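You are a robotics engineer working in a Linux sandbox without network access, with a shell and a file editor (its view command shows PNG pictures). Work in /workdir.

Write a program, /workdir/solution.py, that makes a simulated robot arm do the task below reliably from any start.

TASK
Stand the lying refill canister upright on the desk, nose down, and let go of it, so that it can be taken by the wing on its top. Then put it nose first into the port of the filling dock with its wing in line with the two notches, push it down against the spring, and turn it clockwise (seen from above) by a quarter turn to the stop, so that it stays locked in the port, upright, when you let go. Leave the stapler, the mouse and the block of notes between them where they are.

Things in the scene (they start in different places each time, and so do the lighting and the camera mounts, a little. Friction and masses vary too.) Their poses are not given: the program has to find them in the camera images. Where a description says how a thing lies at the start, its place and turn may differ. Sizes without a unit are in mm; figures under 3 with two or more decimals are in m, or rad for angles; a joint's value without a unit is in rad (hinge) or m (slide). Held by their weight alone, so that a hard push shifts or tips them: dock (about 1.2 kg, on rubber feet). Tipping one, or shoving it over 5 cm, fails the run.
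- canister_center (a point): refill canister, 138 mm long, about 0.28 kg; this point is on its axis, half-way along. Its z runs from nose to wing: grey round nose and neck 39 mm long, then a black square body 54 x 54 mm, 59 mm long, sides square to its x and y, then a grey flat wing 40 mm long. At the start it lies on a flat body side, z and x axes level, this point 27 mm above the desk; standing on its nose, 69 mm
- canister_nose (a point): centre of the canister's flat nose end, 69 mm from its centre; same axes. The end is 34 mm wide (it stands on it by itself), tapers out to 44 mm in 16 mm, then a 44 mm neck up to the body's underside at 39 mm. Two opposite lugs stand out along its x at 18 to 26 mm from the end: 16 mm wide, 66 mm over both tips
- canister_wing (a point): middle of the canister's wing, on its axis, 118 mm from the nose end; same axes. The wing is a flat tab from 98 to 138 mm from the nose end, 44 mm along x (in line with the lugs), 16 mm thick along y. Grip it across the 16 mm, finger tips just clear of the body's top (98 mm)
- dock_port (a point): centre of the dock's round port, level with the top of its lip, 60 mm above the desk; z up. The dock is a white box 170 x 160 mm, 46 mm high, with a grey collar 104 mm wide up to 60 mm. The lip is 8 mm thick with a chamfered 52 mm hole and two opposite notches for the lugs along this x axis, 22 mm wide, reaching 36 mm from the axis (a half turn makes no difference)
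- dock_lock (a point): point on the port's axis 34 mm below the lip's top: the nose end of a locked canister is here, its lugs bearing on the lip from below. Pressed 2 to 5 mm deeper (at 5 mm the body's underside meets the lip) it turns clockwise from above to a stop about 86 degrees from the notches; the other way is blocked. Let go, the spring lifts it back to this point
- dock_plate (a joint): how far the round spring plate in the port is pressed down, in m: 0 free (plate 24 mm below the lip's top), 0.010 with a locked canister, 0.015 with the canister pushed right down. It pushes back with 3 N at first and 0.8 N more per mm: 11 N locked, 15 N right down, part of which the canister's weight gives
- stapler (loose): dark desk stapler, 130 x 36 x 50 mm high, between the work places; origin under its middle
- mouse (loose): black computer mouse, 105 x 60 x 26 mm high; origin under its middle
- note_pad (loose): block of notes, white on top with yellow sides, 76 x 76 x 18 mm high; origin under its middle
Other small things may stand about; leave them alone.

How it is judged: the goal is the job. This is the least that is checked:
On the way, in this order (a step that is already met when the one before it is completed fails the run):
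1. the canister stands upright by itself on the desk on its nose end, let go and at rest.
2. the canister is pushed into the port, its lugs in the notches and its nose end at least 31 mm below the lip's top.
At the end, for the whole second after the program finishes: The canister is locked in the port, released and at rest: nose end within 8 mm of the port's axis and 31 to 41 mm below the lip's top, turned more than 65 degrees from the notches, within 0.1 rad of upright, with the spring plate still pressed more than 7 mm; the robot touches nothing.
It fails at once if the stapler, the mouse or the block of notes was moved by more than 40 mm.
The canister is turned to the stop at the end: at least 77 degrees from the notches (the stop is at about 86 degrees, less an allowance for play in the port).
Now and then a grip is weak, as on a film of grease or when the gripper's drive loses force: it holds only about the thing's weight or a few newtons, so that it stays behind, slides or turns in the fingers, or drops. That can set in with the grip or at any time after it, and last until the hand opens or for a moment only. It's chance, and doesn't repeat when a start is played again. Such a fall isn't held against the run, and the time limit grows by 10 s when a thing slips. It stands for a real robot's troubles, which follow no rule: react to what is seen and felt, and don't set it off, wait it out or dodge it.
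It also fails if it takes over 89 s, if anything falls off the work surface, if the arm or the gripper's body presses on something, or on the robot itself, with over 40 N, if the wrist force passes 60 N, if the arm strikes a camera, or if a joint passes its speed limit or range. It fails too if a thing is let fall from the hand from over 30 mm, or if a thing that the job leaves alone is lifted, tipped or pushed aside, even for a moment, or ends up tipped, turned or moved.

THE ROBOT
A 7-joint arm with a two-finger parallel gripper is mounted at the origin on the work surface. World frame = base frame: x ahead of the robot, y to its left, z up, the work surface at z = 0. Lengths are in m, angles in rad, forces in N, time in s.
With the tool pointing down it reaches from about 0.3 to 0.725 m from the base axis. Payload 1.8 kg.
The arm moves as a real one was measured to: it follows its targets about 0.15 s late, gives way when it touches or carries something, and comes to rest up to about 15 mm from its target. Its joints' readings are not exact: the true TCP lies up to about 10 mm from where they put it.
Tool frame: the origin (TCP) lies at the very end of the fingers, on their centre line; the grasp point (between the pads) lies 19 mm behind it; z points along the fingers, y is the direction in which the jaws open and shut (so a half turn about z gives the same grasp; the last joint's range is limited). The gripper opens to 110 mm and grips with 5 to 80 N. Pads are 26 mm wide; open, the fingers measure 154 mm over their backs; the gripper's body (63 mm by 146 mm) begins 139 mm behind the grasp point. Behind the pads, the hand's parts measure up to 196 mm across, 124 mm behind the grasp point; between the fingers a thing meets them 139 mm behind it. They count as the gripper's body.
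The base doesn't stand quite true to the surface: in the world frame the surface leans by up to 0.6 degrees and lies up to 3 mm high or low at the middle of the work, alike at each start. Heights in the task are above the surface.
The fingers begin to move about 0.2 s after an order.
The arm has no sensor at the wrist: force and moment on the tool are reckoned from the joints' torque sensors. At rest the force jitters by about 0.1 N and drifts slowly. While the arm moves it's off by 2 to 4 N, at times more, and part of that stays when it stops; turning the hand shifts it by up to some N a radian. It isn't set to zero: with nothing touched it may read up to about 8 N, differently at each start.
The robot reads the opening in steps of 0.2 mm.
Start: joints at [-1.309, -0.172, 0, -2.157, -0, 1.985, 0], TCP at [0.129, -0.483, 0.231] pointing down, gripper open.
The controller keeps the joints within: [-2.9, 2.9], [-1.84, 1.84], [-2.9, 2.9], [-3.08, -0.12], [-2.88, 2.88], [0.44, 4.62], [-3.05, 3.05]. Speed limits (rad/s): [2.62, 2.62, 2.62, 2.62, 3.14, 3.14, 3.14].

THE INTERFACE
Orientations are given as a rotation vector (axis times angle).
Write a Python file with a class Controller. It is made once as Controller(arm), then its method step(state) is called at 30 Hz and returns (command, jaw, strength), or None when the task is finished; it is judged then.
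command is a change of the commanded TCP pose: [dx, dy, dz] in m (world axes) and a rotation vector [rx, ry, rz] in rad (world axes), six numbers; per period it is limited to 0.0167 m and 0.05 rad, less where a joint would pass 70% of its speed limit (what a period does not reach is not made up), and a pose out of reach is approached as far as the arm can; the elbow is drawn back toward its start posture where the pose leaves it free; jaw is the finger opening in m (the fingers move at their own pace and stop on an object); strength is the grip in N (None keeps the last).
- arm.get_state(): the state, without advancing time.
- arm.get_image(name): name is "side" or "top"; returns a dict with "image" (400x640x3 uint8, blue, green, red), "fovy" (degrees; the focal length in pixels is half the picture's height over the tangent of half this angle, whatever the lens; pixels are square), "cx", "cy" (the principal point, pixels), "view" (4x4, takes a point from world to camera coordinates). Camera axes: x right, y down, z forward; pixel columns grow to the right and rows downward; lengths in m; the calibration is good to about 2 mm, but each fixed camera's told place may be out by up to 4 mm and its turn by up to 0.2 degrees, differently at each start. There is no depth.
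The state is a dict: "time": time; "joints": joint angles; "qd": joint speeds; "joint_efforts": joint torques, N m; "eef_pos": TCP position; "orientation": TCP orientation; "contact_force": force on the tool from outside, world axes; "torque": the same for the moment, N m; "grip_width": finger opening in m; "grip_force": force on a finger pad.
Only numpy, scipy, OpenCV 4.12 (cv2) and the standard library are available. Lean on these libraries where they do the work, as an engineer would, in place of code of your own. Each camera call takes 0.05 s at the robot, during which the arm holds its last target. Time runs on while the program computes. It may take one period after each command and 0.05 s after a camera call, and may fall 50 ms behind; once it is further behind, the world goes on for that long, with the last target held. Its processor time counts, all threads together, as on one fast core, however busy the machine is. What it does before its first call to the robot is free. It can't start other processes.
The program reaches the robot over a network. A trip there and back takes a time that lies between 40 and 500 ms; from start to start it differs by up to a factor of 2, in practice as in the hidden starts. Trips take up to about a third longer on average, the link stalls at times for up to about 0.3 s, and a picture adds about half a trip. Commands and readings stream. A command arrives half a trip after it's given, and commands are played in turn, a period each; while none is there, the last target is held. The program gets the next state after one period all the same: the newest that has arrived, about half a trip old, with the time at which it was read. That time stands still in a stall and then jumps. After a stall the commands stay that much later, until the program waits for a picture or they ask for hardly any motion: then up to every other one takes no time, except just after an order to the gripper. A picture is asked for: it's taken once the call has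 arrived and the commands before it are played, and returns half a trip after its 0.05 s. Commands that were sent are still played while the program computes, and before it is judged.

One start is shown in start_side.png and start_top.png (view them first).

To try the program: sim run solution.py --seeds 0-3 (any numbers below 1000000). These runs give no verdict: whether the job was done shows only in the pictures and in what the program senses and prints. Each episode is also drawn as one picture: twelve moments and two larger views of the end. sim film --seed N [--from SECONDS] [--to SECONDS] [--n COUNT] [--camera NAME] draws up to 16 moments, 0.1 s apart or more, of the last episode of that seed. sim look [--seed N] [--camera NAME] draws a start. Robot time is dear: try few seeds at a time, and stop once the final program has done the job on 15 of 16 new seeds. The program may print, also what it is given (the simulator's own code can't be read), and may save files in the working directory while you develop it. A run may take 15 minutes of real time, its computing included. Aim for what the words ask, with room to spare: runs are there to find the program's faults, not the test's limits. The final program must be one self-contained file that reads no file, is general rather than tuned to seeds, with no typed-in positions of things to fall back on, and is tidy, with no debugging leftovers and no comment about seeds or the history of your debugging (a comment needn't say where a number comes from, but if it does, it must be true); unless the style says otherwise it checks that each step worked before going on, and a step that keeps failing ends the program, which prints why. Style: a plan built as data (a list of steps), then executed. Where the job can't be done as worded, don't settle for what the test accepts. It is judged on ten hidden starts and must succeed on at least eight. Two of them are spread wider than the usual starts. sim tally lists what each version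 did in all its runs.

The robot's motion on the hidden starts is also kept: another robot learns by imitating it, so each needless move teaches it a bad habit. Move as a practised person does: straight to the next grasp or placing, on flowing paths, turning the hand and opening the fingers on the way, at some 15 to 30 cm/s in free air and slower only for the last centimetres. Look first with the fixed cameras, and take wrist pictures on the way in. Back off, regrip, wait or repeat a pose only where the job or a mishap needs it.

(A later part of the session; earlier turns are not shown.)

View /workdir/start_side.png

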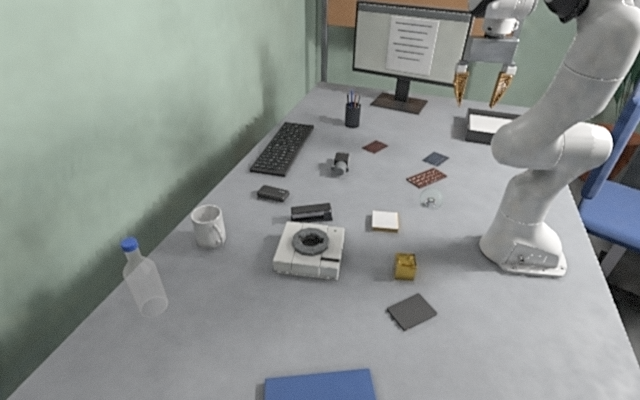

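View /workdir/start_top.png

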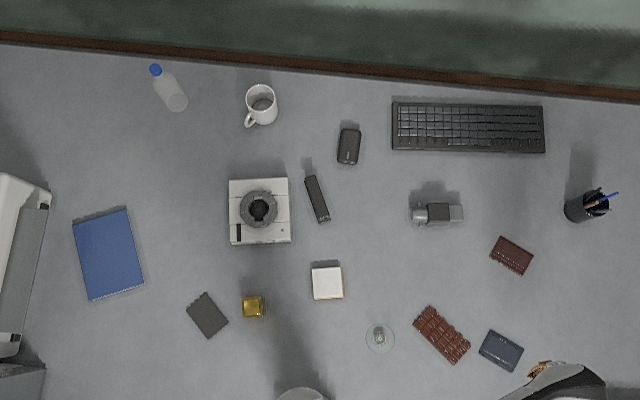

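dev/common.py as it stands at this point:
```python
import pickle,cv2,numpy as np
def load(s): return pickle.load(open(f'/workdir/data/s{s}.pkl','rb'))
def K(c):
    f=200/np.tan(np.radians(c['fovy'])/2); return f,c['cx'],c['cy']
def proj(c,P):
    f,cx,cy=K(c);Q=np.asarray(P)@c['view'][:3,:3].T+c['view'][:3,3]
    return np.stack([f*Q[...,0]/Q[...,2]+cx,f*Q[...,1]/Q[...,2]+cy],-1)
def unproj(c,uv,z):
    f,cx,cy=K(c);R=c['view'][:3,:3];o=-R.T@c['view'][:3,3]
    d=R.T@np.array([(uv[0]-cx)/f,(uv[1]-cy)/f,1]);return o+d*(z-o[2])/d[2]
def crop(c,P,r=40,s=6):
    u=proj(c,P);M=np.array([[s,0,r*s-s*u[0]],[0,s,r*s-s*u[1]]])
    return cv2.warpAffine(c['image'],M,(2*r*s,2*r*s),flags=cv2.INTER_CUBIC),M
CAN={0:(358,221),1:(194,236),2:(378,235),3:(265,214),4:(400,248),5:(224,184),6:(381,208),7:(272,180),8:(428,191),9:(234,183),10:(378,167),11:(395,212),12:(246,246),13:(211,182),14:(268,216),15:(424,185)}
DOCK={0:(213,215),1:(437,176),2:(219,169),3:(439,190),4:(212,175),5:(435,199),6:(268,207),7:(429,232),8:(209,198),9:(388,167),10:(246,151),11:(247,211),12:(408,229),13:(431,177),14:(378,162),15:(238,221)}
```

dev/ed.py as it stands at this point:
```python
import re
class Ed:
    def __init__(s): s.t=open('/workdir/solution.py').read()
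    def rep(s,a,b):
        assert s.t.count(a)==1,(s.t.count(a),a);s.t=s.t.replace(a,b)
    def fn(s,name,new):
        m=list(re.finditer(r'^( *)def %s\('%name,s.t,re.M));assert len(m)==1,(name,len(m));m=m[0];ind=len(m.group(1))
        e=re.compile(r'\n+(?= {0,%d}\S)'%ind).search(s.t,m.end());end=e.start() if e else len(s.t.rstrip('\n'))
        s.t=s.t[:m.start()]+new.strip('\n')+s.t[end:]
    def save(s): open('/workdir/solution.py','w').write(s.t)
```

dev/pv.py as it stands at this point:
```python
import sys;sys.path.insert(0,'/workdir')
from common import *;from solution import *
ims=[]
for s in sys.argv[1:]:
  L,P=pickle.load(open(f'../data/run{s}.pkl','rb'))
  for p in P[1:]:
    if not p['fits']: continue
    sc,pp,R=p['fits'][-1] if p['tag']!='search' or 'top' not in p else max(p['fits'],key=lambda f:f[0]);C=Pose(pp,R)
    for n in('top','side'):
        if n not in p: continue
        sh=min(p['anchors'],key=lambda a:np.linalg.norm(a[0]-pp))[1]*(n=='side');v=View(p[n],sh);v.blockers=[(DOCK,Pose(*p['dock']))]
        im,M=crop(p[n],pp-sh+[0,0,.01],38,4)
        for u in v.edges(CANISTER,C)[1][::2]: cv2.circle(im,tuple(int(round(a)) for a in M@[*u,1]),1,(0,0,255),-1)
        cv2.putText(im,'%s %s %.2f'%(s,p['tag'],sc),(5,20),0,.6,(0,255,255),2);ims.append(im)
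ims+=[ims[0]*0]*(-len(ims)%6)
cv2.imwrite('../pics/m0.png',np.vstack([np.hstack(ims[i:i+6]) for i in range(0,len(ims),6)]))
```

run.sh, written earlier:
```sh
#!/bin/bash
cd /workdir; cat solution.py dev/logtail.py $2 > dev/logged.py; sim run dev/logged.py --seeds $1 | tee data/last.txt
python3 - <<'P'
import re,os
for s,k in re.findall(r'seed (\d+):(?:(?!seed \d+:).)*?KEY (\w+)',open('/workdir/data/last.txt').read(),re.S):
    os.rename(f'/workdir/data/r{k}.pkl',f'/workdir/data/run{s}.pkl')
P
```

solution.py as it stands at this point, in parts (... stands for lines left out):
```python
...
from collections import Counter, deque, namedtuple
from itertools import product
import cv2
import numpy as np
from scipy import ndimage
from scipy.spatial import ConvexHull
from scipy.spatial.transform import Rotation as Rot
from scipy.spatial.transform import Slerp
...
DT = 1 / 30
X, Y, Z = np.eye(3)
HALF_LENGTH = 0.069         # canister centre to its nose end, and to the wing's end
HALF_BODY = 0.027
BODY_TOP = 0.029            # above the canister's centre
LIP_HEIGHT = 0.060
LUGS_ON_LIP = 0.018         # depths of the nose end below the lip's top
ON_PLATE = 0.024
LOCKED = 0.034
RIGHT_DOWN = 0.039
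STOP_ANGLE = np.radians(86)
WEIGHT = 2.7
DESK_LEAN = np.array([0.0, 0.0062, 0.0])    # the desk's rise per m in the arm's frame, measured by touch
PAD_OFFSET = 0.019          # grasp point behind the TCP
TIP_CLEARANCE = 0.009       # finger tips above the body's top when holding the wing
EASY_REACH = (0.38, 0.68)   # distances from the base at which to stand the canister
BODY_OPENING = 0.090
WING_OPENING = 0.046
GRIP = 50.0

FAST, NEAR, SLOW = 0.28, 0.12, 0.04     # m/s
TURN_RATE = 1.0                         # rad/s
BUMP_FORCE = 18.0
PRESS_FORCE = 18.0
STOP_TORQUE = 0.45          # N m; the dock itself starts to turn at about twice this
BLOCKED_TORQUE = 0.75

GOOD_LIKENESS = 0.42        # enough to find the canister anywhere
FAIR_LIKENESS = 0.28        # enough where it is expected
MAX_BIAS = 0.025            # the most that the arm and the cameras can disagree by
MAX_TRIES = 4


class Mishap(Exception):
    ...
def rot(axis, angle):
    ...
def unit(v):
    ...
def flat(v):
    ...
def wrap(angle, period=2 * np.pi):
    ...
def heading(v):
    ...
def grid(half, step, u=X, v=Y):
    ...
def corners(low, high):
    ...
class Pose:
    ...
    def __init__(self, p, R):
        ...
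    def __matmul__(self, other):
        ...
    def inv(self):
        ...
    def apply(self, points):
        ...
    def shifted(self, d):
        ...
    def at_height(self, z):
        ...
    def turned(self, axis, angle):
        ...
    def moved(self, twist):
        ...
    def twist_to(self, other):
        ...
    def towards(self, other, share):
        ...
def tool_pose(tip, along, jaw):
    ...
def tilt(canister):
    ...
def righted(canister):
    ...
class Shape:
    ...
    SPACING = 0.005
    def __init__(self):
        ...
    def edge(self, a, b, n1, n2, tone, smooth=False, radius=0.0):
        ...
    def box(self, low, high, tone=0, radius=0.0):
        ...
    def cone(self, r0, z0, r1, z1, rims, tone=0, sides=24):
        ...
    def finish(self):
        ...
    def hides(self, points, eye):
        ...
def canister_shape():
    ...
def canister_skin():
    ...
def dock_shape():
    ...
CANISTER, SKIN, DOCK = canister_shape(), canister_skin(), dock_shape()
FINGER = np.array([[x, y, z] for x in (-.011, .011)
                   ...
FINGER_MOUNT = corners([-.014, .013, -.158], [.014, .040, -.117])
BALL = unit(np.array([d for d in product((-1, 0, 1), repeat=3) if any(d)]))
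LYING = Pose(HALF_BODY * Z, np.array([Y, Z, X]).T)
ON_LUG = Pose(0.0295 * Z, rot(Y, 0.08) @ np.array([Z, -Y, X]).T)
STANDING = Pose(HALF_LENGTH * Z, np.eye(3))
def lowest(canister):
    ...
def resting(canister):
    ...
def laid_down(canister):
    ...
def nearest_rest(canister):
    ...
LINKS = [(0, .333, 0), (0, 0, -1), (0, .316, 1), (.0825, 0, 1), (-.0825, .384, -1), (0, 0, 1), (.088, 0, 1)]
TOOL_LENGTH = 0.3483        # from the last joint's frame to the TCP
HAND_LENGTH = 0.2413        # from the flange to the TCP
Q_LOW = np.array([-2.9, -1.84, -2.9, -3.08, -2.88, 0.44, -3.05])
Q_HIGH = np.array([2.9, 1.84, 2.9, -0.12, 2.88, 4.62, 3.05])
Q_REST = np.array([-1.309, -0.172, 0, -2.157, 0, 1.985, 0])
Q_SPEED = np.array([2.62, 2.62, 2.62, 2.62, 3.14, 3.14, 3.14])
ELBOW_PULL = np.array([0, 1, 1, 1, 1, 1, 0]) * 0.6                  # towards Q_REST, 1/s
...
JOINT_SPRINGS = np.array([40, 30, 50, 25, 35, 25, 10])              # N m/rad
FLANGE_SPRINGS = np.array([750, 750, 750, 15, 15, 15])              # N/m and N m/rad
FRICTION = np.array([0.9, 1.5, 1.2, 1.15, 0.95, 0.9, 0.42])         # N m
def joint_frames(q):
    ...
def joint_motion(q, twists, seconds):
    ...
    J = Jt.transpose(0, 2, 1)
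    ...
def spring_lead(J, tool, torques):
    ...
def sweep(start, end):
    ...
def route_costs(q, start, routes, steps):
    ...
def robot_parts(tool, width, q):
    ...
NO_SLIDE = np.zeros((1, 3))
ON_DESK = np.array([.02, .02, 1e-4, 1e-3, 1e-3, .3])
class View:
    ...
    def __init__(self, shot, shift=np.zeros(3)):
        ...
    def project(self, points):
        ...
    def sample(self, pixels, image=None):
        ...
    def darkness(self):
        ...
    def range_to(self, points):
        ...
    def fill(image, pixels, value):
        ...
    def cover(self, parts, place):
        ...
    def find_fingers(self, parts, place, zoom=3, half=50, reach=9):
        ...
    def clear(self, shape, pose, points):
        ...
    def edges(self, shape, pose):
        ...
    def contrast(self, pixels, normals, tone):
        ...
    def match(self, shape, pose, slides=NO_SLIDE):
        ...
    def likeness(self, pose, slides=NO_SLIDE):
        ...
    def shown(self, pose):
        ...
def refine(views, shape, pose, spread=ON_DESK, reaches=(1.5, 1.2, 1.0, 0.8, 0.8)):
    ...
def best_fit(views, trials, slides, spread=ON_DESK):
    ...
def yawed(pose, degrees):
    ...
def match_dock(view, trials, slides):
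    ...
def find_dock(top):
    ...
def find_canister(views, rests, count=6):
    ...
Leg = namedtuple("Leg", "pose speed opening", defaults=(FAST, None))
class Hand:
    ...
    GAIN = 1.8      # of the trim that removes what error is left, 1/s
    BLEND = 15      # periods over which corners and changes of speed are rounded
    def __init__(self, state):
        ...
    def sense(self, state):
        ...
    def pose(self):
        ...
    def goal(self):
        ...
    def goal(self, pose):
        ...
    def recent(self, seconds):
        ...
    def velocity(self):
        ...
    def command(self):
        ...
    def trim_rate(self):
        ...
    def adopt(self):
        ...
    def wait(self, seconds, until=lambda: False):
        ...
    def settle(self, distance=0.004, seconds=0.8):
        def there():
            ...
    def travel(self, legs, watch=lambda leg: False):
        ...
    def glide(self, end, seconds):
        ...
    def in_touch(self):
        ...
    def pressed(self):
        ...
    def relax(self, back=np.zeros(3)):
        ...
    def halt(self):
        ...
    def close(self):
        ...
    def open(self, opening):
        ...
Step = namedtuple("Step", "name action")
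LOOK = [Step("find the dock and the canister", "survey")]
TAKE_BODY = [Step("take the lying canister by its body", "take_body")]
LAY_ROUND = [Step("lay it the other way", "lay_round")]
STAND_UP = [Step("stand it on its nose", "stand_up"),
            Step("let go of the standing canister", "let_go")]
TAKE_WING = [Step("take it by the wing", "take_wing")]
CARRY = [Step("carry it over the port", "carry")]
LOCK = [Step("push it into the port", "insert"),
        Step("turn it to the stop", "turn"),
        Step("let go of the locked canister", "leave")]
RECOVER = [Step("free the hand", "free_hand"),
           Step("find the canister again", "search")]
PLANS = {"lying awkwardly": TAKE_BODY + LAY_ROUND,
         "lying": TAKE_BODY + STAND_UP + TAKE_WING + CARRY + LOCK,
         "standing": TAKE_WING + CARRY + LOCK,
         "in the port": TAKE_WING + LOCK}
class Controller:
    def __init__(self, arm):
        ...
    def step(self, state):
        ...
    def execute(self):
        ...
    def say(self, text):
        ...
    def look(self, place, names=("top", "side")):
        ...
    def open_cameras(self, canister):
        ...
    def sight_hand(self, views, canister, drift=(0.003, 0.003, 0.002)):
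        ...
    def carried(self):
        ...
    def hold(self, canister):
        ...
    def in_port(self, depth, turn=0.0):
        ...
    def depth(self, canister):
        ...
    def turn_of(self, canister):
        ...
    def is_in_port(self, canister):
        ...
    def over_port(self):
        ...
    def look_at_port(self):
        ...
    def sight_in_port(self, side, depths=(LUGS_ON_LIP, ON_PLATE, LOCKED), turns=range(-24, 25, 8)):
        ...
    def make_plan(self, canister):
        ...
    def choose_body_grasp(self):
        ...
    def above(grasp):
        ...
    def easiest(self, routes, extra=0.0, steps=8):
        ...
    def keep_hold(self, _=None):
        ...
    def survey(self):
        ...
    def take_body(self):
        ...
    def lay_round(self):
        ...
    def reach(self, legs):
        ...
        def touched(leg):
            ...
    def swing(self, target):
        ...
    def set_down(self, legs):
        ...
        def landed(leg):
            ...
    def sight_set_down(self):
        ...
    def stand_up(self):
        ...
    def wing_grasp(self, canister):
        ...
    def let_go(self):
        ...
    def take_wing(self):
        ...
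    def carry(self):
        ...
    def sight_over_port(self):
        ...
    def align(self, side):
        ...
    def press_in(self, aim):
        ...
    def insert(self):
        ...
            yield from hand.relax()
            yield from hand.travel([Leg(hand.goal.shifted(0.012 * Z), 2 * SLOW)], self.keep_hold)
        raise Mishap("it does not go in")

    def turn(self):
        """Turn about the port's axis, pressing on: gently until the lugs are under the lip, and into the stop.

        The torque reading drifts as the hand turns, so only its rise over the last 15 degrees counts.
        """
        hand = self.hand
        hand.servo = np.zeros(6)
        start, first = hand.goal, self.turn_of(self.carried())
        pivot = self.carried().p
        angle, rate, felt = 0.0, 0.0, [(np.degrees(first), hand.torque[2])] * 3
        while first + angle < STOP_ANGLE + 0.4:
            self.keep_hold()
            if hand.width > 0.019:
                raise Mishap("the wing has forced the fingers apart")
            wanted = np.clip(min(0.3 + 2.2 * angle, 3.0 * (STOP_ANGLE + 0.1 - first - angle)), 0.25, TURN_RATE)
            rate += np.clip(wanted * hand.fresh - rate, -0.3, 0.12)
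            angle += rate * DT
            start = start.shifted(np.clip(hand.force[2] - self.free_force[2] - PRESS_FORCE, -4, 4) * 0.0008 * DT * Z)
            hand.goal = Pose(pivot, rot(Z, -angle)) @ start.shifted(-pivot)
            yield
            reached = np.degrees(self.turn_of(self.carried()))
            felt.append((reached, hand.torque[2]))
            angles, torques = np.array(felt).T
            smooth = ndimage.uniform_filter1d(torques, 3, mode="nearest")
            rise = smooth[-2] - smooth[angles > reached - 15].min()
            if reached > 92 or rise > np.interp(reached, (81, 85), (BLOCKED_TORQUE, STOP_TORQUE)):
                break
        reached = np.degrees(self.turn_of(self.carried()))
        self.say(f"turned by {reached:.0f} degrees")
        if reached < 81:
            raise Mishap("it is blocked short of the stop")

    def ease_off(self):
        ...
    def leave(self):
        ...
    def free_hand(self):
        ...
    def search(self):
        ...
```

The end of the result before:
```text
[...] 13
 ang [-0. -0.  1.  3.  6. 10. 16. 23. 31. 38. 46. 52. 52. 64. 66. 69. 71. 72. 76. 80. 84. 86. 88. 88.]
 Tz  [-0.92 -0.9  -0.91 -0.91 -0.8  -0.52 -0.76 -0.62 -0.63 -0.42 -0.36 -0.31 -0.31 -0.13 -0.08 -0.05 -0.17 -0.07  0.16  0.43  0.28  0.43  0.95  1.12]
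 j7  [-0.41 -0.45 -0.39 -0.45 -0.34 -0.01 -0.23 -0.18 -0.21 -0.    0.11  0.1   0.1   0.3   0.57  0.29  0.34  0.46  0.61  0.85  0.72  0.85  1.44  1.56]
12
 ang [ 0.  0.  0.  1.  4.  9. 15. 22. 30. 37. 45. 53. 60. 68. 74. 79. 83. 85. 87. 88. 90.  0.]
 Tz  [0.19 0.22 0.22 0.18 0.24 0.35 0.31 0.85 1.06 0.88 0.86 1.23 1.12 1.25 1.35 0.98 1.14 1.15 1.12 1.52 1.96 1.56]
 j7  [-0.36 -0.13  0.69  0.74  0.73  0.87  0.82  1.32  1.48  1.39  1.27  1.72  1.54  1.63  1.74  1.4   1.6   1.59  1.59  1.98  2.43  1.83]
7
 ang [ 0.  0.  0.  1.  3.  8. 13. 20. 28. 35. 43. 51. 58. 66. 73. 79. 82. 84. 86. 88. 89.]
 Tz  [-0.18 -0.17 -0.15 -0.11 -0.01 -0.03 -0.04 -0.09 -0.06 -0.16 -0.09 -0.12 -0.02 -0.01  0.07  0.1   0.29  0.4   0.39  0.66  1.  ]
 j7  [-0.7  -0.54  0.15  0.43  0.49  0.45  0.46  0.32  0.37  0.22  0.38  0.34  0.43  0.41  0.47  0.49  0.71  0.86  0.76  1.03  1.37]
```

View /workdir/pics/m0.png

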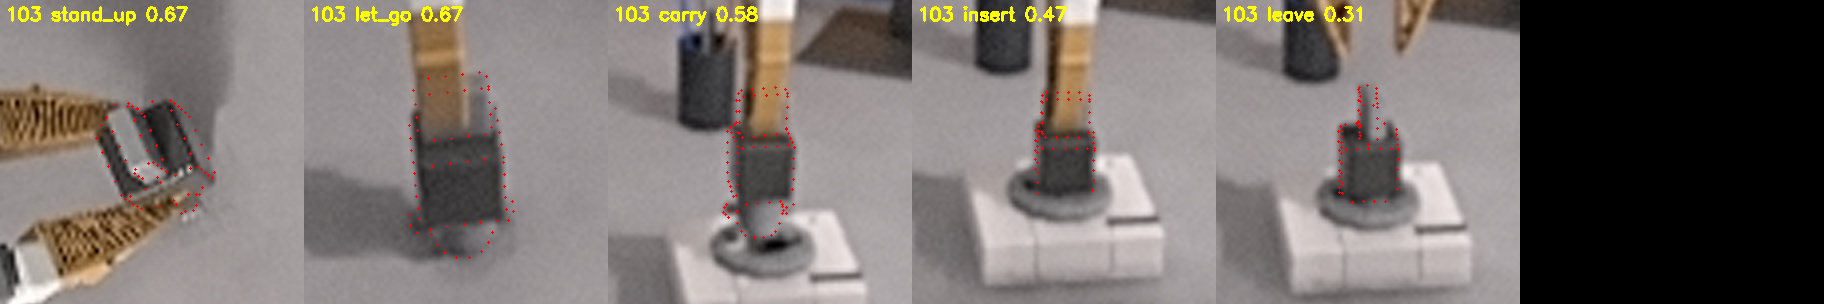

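```bash
cd /workdir/dev; python3 - <<'E'
import sys;sys.path.insert(0,'/workdir')
from common import *;from solution import *
np.set_printoptions(precision=2,suppress=True,linewidth=250)
for s in (0,1,2,3,4,5,6,7,8,9,10,11,12,13,14,15,16,101,103):
    L,P=pickle.load(open(f'../data/run{s}.pkl','rb'))
    idx=[i for i,l in enumerate(L) if l['tag']=='turn']
    if not idx: continue
    i0=idx[-1]
    while L[i0-1]['tag']=='turn': i0-=1
    T=L[i0:idx[-1]+14];D=Pose(*P[-1]['dock']);R0=rot(T[0]['orientation'],1)
    a=np.array([np.degrees(T[0]['turn']-Rot.from_matrix(rot(l['orientation'],1)@R0.T).as_rotvec()[2]) for l in T]);w=np.array([l['grip_width'] for l in T])*1e3;w-=np.median(w[:5]);g=np.array([l['grip_force'] for l in T]);tz=np.array([l['torque'][2] for l in T])
    f=lambda m:'%.1f'%a[np.argmax(m)] if m.any() else '  - '
    m=(a>20)&(a<78);k=np.polyfit(a[m],tz[m],1);res=ndimage.uniform_filter1d(tz-np.polyval(k,a),3)
    print('%3d'%s,'w>.05',f(w>.05),'w>.2',f(w>.2),'w>.35',f(w>.35),'maxw %.2f'%w.max(),'stopped %.1f max %.1f'%(a[idx[-1]-i0],a.max()),'slope/15deg %.2f'%(k[0]*15),'res>.35',f((res>.35)&(a>70)),'maxres %.2f noise %.2f'%(res.max(),res[m].max()),'g',(g[a<75].max()-np.median(g)).round(2),(g.max()-np.median(g)).round(2))
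print(sorted({round(l['grip_width']*1e3,2) for l in T}))
E
```

```text
  0 w>.05 26.1 w>.2 87.5 w>.35 88.5 maxw 0.60 stopped 88.2 max 90.3 slope/15deg 0.03 res>.35 88.2 maxres 0.83 noise 0.04 g 0.01 1.28
  1 w>.05 5.2 w>.2 90.1 w>.35   -  maxw 0.30 stopped 88.6 max 91.0 slope/15deg 0.03 res>.35 89.3 maxres 0.67 noise 0.05 g 0.12 1.35
  2 w>.05 87.0 w>.2 88.1 w>.35 89.1 maxw 0.60 stopped 88.1 max 90.0 slope/15deg -0.03 res>.35 87.4 maxres 1.04 noise 0.11 g 0.0 1.37
  3 w>.05 87.9 w>.2 89.0 w>.35   -  maxw 0.30 stopped 86.6 max 89.1 slope/15deg 0.05 res>.35 87.9 maxres 0.61 noise 0.06 g 0.01 0.62
  4 w>.05 87.6 w>.2 88.6 w>.35   -  maxw 0.30 stopped 86.4 max 88.9 slope/15deg 0.02 res>.35 87.1 maxres 0.74 noise 0.06 g 0.01 0.57
  5 w>.05 87.2 w>.2 88.2 w>.35   -  maxw 0.30 stopped 86.4 max 88.6 slope/15deg -0.24 res>.35 84.3 maxres 0.94 noise 0.16 g 0.01 0.93
  6 w>.05 30.2 w>.2 85.9 w>.35 88.5 maxw 0.75 stopped 86.4 max 90.8 slope/15deg 0.08 res>.35 87.4 maxres 1.17 noise 0.25 g 0.04 1.38
  7 w>.05 8.7 w>.2 87.6 w>.35 88.7 maxw 0.60 stopped 87.2 max 89.6 slope/15deg 0.04 res>.35 83.8 maxres 0.98 noise 0.05 g 0.01 1.33
  8 w>.05 88.9 w>.2   -  w>.35   -  maxw 0.15 stopped 87.5 max 89.5 slope/15deg -0.01 res>.35 86.0 maxres 0.95 noise 0.11 g 0.07 0.74
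  9 w>.05 90.7 w>.2   -  w>.35   -  maxw 0.15 stopped 89.6 max 92.0 slope/15deg -0.01 res>.35 87.1 maxres 0.83 noise 0.08 g 0.02 2.56
 10 w>.05 87.6 w>.2 88.7 w>.35   -  maxw 0.30 stopped 85.4 max 89.0 slope/15deg 0.09 res>.35 86.2 maxres 0.54 noise 0.14 g 0.01 0.22
 11 w>.05 87.8 w>.2 89.1 w>.35   -  maxw 0.30 stopped 87.5 max 89.5 slope/15deg -0.04 res>.35 86.8 maxres 0.92 noise 0.06 g 0.0 1.1
 12 w>.05 8.7 w>.2 87.0 w>.35 88.5 maxw 0.60 stopped 88.1 max 90.1 slope/15deg 0.12 res>.35 89.1 maxres 0.51 noise 0.17 g 0.04 1.17
 13 w>.05 87.3 w>.2 88.4 w>.35 90.3 maxw 0.60 stopped 86.1 max 90.6 slope/15deg 0.19 res>.35 80.4 maxres 1.42 noise 0.25 g 0.01 1.81
 14 w>.05 88.7 w>.2 89.7 w>.35   -  maxw 0.30 stopped 88.0 max 90.1 slope/15deg 0.05 res>.35 88.0 maxres 0.83 noise 0.07 g 0.01 1.01
 15 w>.05 22.1 w>.2 87.5 w>.35 88.9 maxw 0.75 stopped 88.5 max 91.2 slope/15deg -0.00 res>.35 88.2 maxres 1.30 noise 0.13 g 0.05 1.66
 16 w>.05 87.1 w>.2   -  w>.35   -  maxw 0.15 stopped 87.1 max 89.7 slope/15deg -0.03 res>.35 86.6 maxres 0.78 noise 0.10 g 0.06 1.41
101 w>.05 83.9 w>.2   -  w>.35   -  maxw 0.15 stopped 81.1 max 85.2 slope/15deg 0.51 res>.35 81.9 maxres 0.42 noise 0.19 g 0.07 0.07
103 w>.05 80.7 w>.2 88.1 w>.35   -  maxw 0.30 stopped 85.2 max 88.2 slope/15deg 0.01 res>.35 85.2 maxres 0.69 noise 0.15 g 0.0 0.32
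[13.89, 14.04, 14.19]
```

```bash
cd /workdir/dev && python3 - <<'E'
from ed import Ed
e=Ed()
e.rep("BLOCKED_TORQUE = 0.75\n","PAD_SPREAD = 0.00025        # how far the wing pries the pads apart when it turns no further\n")
e.rep("""        The torque reading drifts as the hand turns, so only its rise over the last 15 degrees counts.
""","""        The torque reading drifts as the hand turns. So only its rise over the last 15 degrees counts,
        and short of the stop's angle only if the wing also pries the pads apart.
""")
e.rep("        pivot = self.carried().p\n","        pivot, shut = self.carried().p, hand.width\n")
e.rep("""            if reached > 92 or rise > np.interp(reached, (81, 85), (BLOCKED_TORQUE, STOP_TORQUE)):
""","""            if reached > 91 or (rise > STOP_TORQUE and (reached > 86.5 or hand.width > shut + PAD_SPREAD)):
""")
e.save()
E
cd ..; dev/run.sh 101 | tail -9; sim run solution.py --seeds 200-205 | tee data/final2.txt | grep -v "done:"
```

```text
     24.4 s  turned by 87 degrees
     24.4 s  done: turn it to the stop
          port 0.73 depth 36.7 turn 85.2  dock [ 0.4691 -0.0543  0.06  ]
     26.0 s  seen 37 mm deep, turned by 85 degrees
     26.0 s  done: let go of the locked canister
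     26.0 s  the canister is locked in the port
    KEY 01e98be8
seed 101 drawn, picture: /workdir/pics/film_61_101.png
1 run
seed 200: ran (24.57 s, 1.02 s of it while the program computed)
  peaks (forces smoothed over 0.04 s; joint_speed as a share of its limit): {'wrist_N': 21.31, 'joint_speed': 0.54}
  printed:
      0.2 s  the canister is lying at [ 0.462 -0.244  0.027]
     21.7 s  turned by 88 degrees
     23.2 s  seen 37 mm deep, turned by 85 degrees
     23.2 s  the canister is locked in the port
seed 201: ran (25.83 s, 0.98 s of it while the program computed)
  peaks (forces smoothed over 0.04 s; joint_speed as a share of its limit): {'wrist_N': 21.26, 'joint_speed': 0.5}
  printed:
      0.2 s  the canister is lying at [ 0.608 -0.299  0.027]
     22.9 s  turned by 88 degrees
     24.5 s  seen 34 mm deep, turned by 86 degrees
     24.5 s  the canister is locked in the port
seed 202: ran (23.74 s, 0.95 s of it while the program computed)
  peaks (forces smoothed over 0.04 s; joint_speed as a share of its limit): {'wrist_N': 22.93, 'joint_speed': 0.59}
  printed:
      0.3 s  the canister is lying at [ 0.541 -0.232  0.027]
     20.9 s  turned by 88 degrees
     22.4 s  seen 36 mm deep, turned by 89 degrees
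     22.4 s  the canister is locked in the port
seed 203: ran (25.39 s, 1.12 s of it while the program computed)
  peaks (forces smoothed over 0.04 s; joint_speed as a share of its limit): {'wrist_N': 22.93, 'joint_speed': 0.5}
  printed:
      0.3 s  the canister is lying at [ 0.541 -0.176  0.027]
     22.3 s  turned by 87 degrees
     24.0 s  seen 35 mm deep, turned by 87 degrees
     24.0 s  the canister is locked in the port
seed 204: ran (24.07 s, 0.99 s of it while the program computed)
  peaks (forces smoothed over 0.04 s; joint_speed as a share of its limit): {'wrist_N': 25.01, 'joint_speed': 0.55}
  printed:
      0.3 s  the canister is lying at [ 0.529 -0.296  0.027]
     21.1 s  turned by 88 degrees
     22.7 s  seen 38 mm deep, turned by 85 degrees
     22.7 s  the canister is locked in the port
seed 205: ran (25.9 s, 1.19 s of it while the program computed)
  peaks (forces smoothed over 0.04 s; joint_speed as a share of its limit): {'wrist_N': 24.4, 'joint_speed': 0.5}
  printed:
      0.3 s  the canister is lying at [ 0.556 -0.151  0.027]
     22.7 s  turned by 87 degrees
     24.6 s  seen 35 mm deep, turned by 88 degrees
     24.6 s  the canister is locked in the port
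seed 200 drawn, picture: /workdir/pics/film_67_200.png
seed 201 drawn, picture: /workdir/pics/film_67_201.png
seed 202 drawn, picture: /workdir/pics/film_67_202.png
seed 203 drawn, picture: /workdir/pics/film_67_203.png
seed 204 drawn, picture: /workdir/pics/film_67_204.png
seed 205 drawn, picture: /workdir/pics/film_67_205.png
6 run
```

```bash
cd /workdir; sim run solution.py --seeds 206-210 | tee data/final3.txt | grep -v "done:\|drawn"; sim tally | tail -1
```

```text
seed 206: ran (23.89 s, 1.16 s of it while the program computed)
  peaks (forces smoothed over 0.04 s; joint_speed as a share of its limit): {'wrist_N': 22.34, 'joint_speed': 0.52}
  printed:
      0.3 s  the canister is lying at [ 0.615 -0.207  0.027]
     20.9 s  turned by 87 degrees
     22.5 s  seen 37 mm deep, turned by 84 degrees
     22.5 s  the canister is locked in the port
seed 207: ran (24.16 s, 1.09 s of it while the program computed)
  peaks (forces smoothed over 0.04 s; joint_speed as a share of its limit): {'wrist_N': 25.06, 'joint_speed': 0.64}
  printed:
      0.3 s  the canister is lying at [ 0.481 -0.271  0.027]
     21.1 s  turned by 88 degrees
     22.8 s  seen 34 mm deep, turned by 81 degrees
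     22.8 s  the canister is locked in the port
seed 208: ran (24.97 s, 0.96 s of it while the program computed)
  peaks (forces smoothed over 0.04 s; joint_speed as a share of its limit): {'wrist_N': 21.64, 'joint_speed': 0.59}
  printed:
      0.3 s  the canister is lying at [ 0.611 -0.127  0.027]
     22.0 s  turned by 87 degrees
     23.6 s  seen 38 mm deep, turned by 85 degrees
     23.6 s  the canister is locked in the port
seed 209: ran (26.99 s, 1.02 s of it while the program computed)
  peaks (forces smoothed over 0.04 s; joint_speed as a share of its limit): {'wrist_N': 23.04, 'joint_speed': 0.56}
  printed:
      0.3 s  the canister is lying at [0.482 0.344 0.027]
     24.0 s  turned by 87 degrees
     25.6 s  seen 35 mm deep, turned by 81 degrees
     25.6 s  the canister is locked in the port
seed 210: ran (24.12 s, 1.01 s of it while the program computed)
  peaks (forces smoothed over 0.04 s; joint_speed as a share of its limit): {'wrist_N': 22.47, 'joint_speed': 0.52}
  printed:
      0.3 s  the canister is lying at [0.586 0.215 0.027]
     21.1 s  turned by 84 degrees
     22.7 s  seen 36 mm deep, turned by 80 degrees
     22.7 s  the canister is locked in the port
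5 run
version 25, solution.py as it stands: 11 runs, on seeds 200-210; peak wrist force 25 N, highest fall 0 mm, largest shift of a thing to be left alone 0 mm
```

```bash
cd /workdir; cat > dev/inj_top.py <<'E'
_lv=_Base.leave
def _leave(self):
    yield from _lv(self)
    h=self.hand
    aside=rot(Z,heading(self.dock.p)+(0.8 if self.dock.p[1]<0 else -0.8))@[0.47,0,0.25]
    yield from h.travel([Leg(p) for p in sweep(h.goal,Pose(aside,h.goal.R))])
    yield from h.wait(0.5)
    top,=self.look(self.dock.p,['top']);old=self.dock
    top.blockers=[(CANISTER,self.in_port(LOCKED,1.5))]
    self.dock=refine([top],DOCK,match_dock(top,yawed(old,range(-6,7)),grid(.004,.001)));top.blockers=[(DOCK,self.dock)]
    sc,c=best_fit([top],[self.in_port(LOCKED,t) for t in np.radians(range(70,102,2))],grid(.006,.001))
    print('TOP score %.2f turn %.1f offset'%(sc,np.degrees(self.turn_of(c))),((c.p-self.dock.p)[:2]*1e3).round(1),'dock twist %.1f'%np.degrees(old.twist_to(self.dock)[5]))
_Base.leave=_leave
E
dev/run.sh 209-210 dev/inj_top.py | grep "TOP\|turned\|seed"; cd dev; python3 pv.py 209 210
```

View /workdir/pics/m0.png

```text
seed 209: ran (30.06 s, 1.07 s of it while the program computed)
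     24.0 s  turned by 87 degrees
     25.6 s  seen 34 mm deep, turned by 83 degrees
    TOP score 0.52 turn 89.4 offset [ 0.2 -0.8] dock twist -0.0
seed 210: ran (27.21 s, 1.03 s of it while the program computed)
     21.4 s  turned by 88 degrees
     23.0 s  seen 36 mm deep, turned by 80 degrees
    TOP score 0.54 turn 85.3 offset [1.1 0.1] dock twist -0.6
seed 209 drawn, picture: /workdir/pics/film_74_209.png
seed 210 drawn, picture: /workdir/pics/film_74_210.png
```

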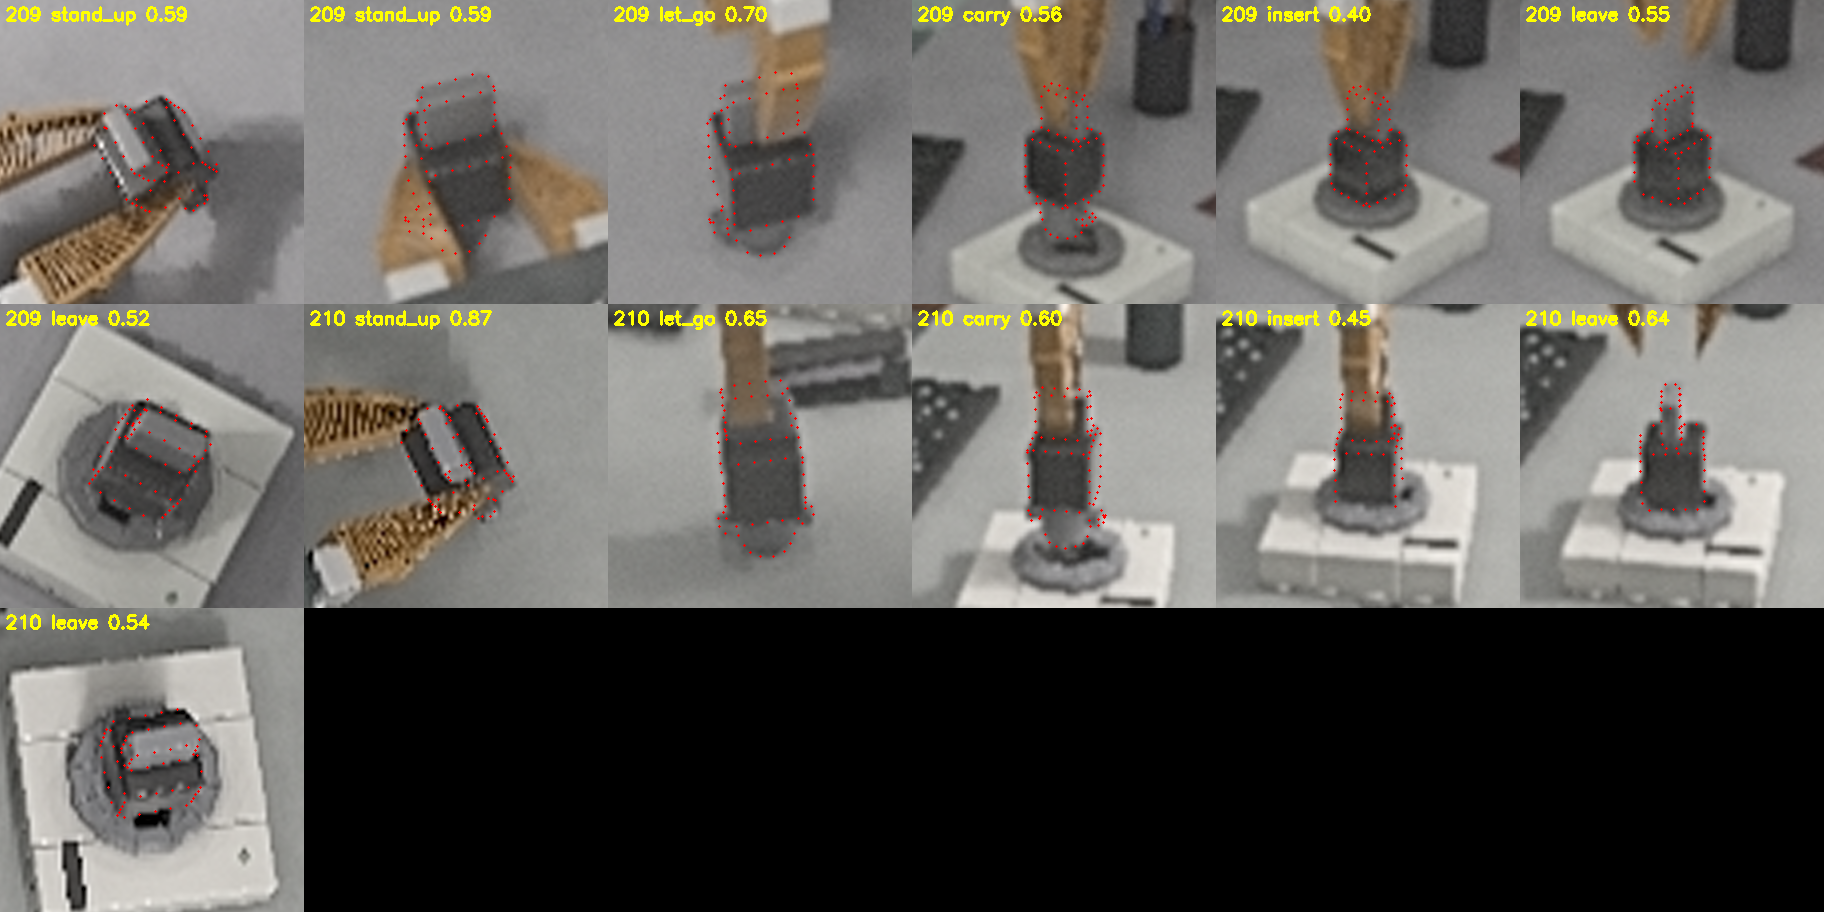

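```bash
cd /workdir; sim run solution.py --seeds 211-215 | tee data/final4.txt | grep -v "done:\|drawn"; sim tally | tail -9; python3 - <<'E'
import cv2,numpy as np,re
fs=[m for k in (2,3,4) for m in re.findall(r'picture: (\S+)',open(f'/workdir/data/final{k}.txt').read())]
ims=[]
for f in fs:
    im=cv2.imread(f)[675:1000,780:1080].copy();cv2.putText(im,f[-7:-4],(5,20),0,.7,(0,255,255),2);ims.append(im)
ims+=[ims[0]*0]*(-len(ims)%6)
cv2.imwrite('/workdir/pics/m0.png',np.vstack([np.hstack(ims[i:i+6]) for i in range(0,len(ims),6)]))
E
```

View /workdir/pics/m0.png

```text
seed 211: ran (25.1 s, 1.06 s of it while the program computed)
  peaks (forces smoothed over 0.04 s; joint_speed as a share of its limit): {'wrist_N': 21.19, 'joint_speed': 0.55}
  printed:
      0.2 s  the canister is lying at [ 0.547 -0.146  0.027]
     22.2 s  turned by 88 degrees
     23.7 s  seen 37 mm deep, turned by 84 degrees
     23.7 s  the canister is locked in the port
seed 212: ran (30.92 s, 1.18 s of it while the program computed)
  peaks (forces smoothed over 0.04 s; joint_speed as a share of its limit): {'wrist_N': 20.4, 'joint_speed': 0.55}
  printed:
      0.3 s  the canister is lying at [0.583 0.127 0.027]
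      6.9 s  could not stand it on its nose: it slipped out of the fingers
      8.9 s  the canister is lying at [0.59  0.129 0.027]
     28.0 s  turned by 88 degrees
     29.6 s  seen 35 mm deep, turned by 91 degrees
     29.6 s  the canister is locked in the port
seed 213: ran (26.14 s, 0.92 s of it while the program computed)
  peaks (forces smoothed over 0.04 s; joint_speed as a share of its limit): {'wrist_N': 21.89, 'joint_speed': 0.59}
  printed:
      0.3 s  the canister is lying at [0.566 0.316 0.027]
     23.2 s  turned by 88 degrees
     24.8 s  seen 38 mm deep, turned by 83 degrees
     24.8 s  the canister is locked in the port
seed 214: ran (6.06 s, 3.65 s of it while the program computed)
  peaks (forces smoothed over 0.04 s; joint_speed as a share of its limit): {'wrist_N': 0.12, 'joint_speed': 0.0}
  printed:
      0.2 s  could not find the dock and the canister: the canister is not to be seen
      1.4 s  could not find the dock and the canister: the canister is not to be seen
      2.6 s  could not find the dock and the canister: the canister is not to be seen
      3.8 s  could not find the dock and the canister: the canister is not to be seen
      3.8 s  giving up: this step keeps failing
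seed 215: ran (24.53 s, 1.01 s of it while the program computed)
  peaks (forces smoothed over 0.04 s; joint_speed as a share of its limit): {'wrist_N': 23.52, 'joint_speed': 0.59}
  printed:
      0.3 s  the canister is lying at [ 0.466 -0.215  0.027]
     21.6 s  turned by 90 degrees
     23.2 s  seen 35 mm deep, turned by 88 degrees
     23.2 s  the canister is locked in the port
5 run
version 18, dev/logged.py: 1 runs, on seeds 13; peak wrist force 20 N, highest fall 7 mm, largest shift of a thing to be left alone 0 mm
version 19, dev/logged.py: 1 runs, on seeds 14; peak wrist force 22 N, highest fall 0 mm, largest shift of a thing to be left alone 0 mm
version 20, dev/logged.py: 1 runs, on seeds 15; peak wrist force 26 N, highest fall 0 mm, largest shift of a thing to be left alone 0 mm
version 21, dev/logged.py: 1 runs, on seeds 16; peak wrist force 22 N, highest fall 16 mm, largest shift of a thing to be left alone 0 mm
version 22, solution.py: 6 runs, on seeds 100-105; peak wrist force 25 N, highest fall 0 mm, largest shift of a thing to be left alone 0 mm
version 23, dev/logged.py: 2 runs, on seeds 101,103; peak wrist force 23 N, highest fall 0 mm, largest shift of a thing to be left alone 0 mm
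version 24, dev/logged.py: 1 runs, on seeds 101; peak wrist force 25 N, highest fall 0 mm, largest shift of a thing to be left alone 0 mm
version 25, solution.py as it stands: 16 runs, on seeds 200-215; peak wrist force 25 N, highest fall 0 mm, largest shift of a thing to be left alone 0 mm
version 26, dev/logged.py: 2 runs, on seeds 209-210; peak wrist force 24 N, highest fall 0 mm, largest shift of a thing to be left alone 0 mm
```

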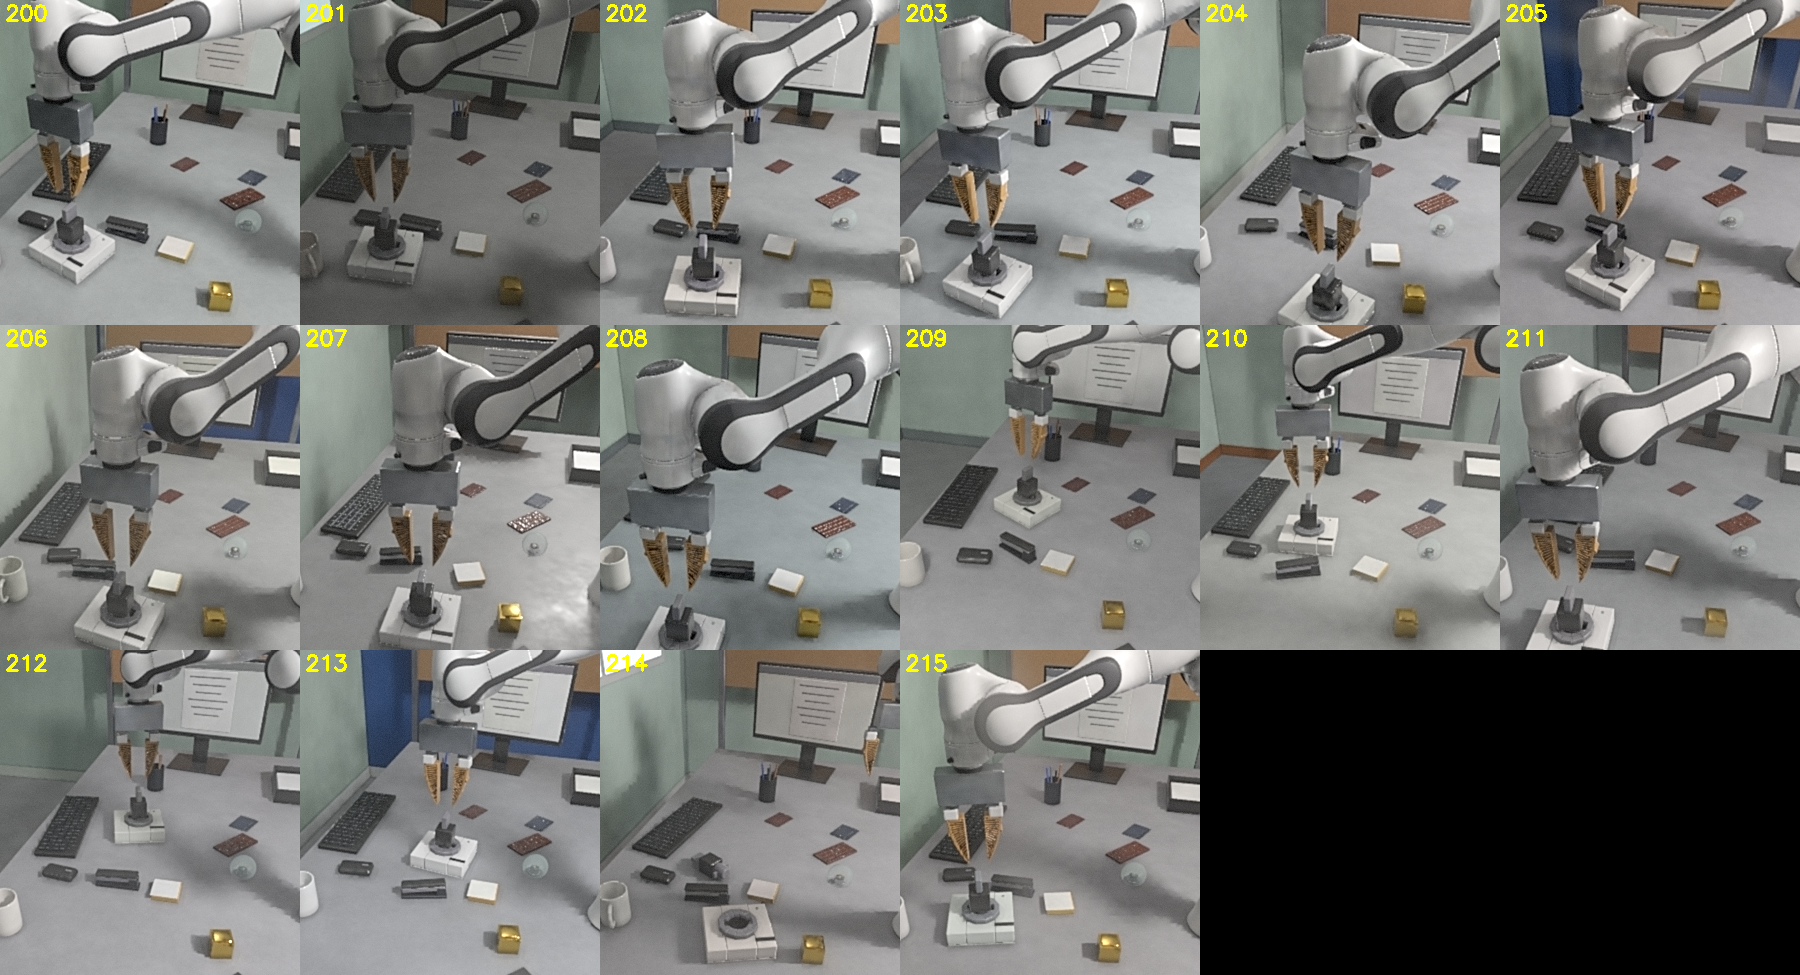

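```bash
cd /workdir; f=$(sim look --seed 214 --camera top | grep -o '/workdir\S*png'); cp $f pics/m0.png; grep -n -i "seed\|debug\|open(\"\|import " solution.py; awk 'length>120' solution.py | wc -l; sim tally | sed -n '1,17p' | cut -c1-170
```

View /workdir/pics/m0.png

```text
9:from collections import Counter, deque, namedtuple
10:from itertools import product
12:import cv2
13:import numpy as np
14:from scipy import ndimage
15:from scipy.spatial import ConvexHull
16:from scipy.spatial.transform import Rotation as Rot
17:from scipy.spatial.transform import Slerp
0
versions 1-14: 45 runs
version 15, dev/logged.py: 1 runs, on seeds 11; peak wrist force 21 N, highest fall 0 mm, largest shift of a thing to be left alone 0 mm
version 16, dev/logged.py: 1 runs, on seeds 9; peak wrist force 22 N, highest fall 0 mm, largest shift of a thing to be left alone 0 mm
version 17, dev/logged.py: 1 runs, on seeds 8; peak wrist force 25 N, highest fall 31 mm, largest shift of a thing to be left alone 0 mm
version 18, dev/logged.py: 1 runs, on seeds 13; peak wrist force 20 N, highest fall 7 mm, largest shift of a thing to be left alone 0 mm
version 19, dev/logged.py: 1 runs, on seeds 14; peak wrist force 22 N, highest fall 0 mm, largest shift of a thing to be left alone 0 mm
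version 20, dev/logged.py: 1 runs, on seeds 15; peak wrist force 26 N, highest fall 0 mm, largest shift of a thing to be left alone 0 mm
version 21, dev/logged.py: 1 runs, on seeds 16; peak wrist force 22 N, highest fall 16 mm, largest shift of a thing to be left alone 0 mm
version 22, solution.py: 6 runs, on seeds 100-105; peak wrist force 25 N, highest fall 0 mm, largest shift of a thing to be left alone 0 mm
version 23, dev/logged.py: 2 runs, on seeds 101,103; peak wrist force 23 N, highest fall 0 mm, largest shift of a thing to be left alone 0 mm
version 24, dev/logged.py: 1 runs, on seeds 101; peak wrist force 25 N, highest fall 0 mm, largest shift of a thing to be left alone 0 mm
version 25, solution.py as it stands: 16 runs, on seeds 200-215; peak wrist force 25 N, highest fall 0 mm, largest shift of a thing to be left alone 0 mm
version 26, dev/logged.py: 2 runs, on seeds 209-210; peak wrist force 24 N, highest fall 0 mm, largest shift of a thing to be left alone 0 mm
```

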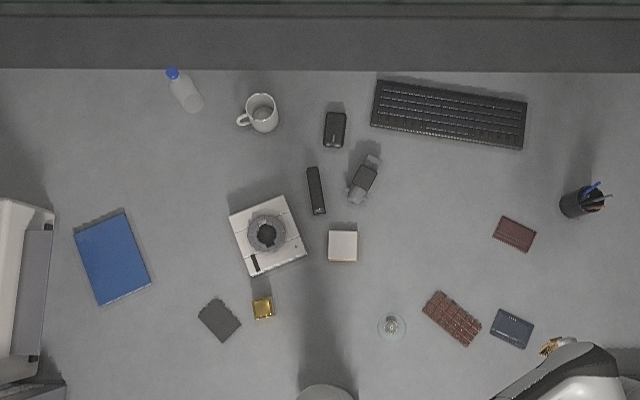

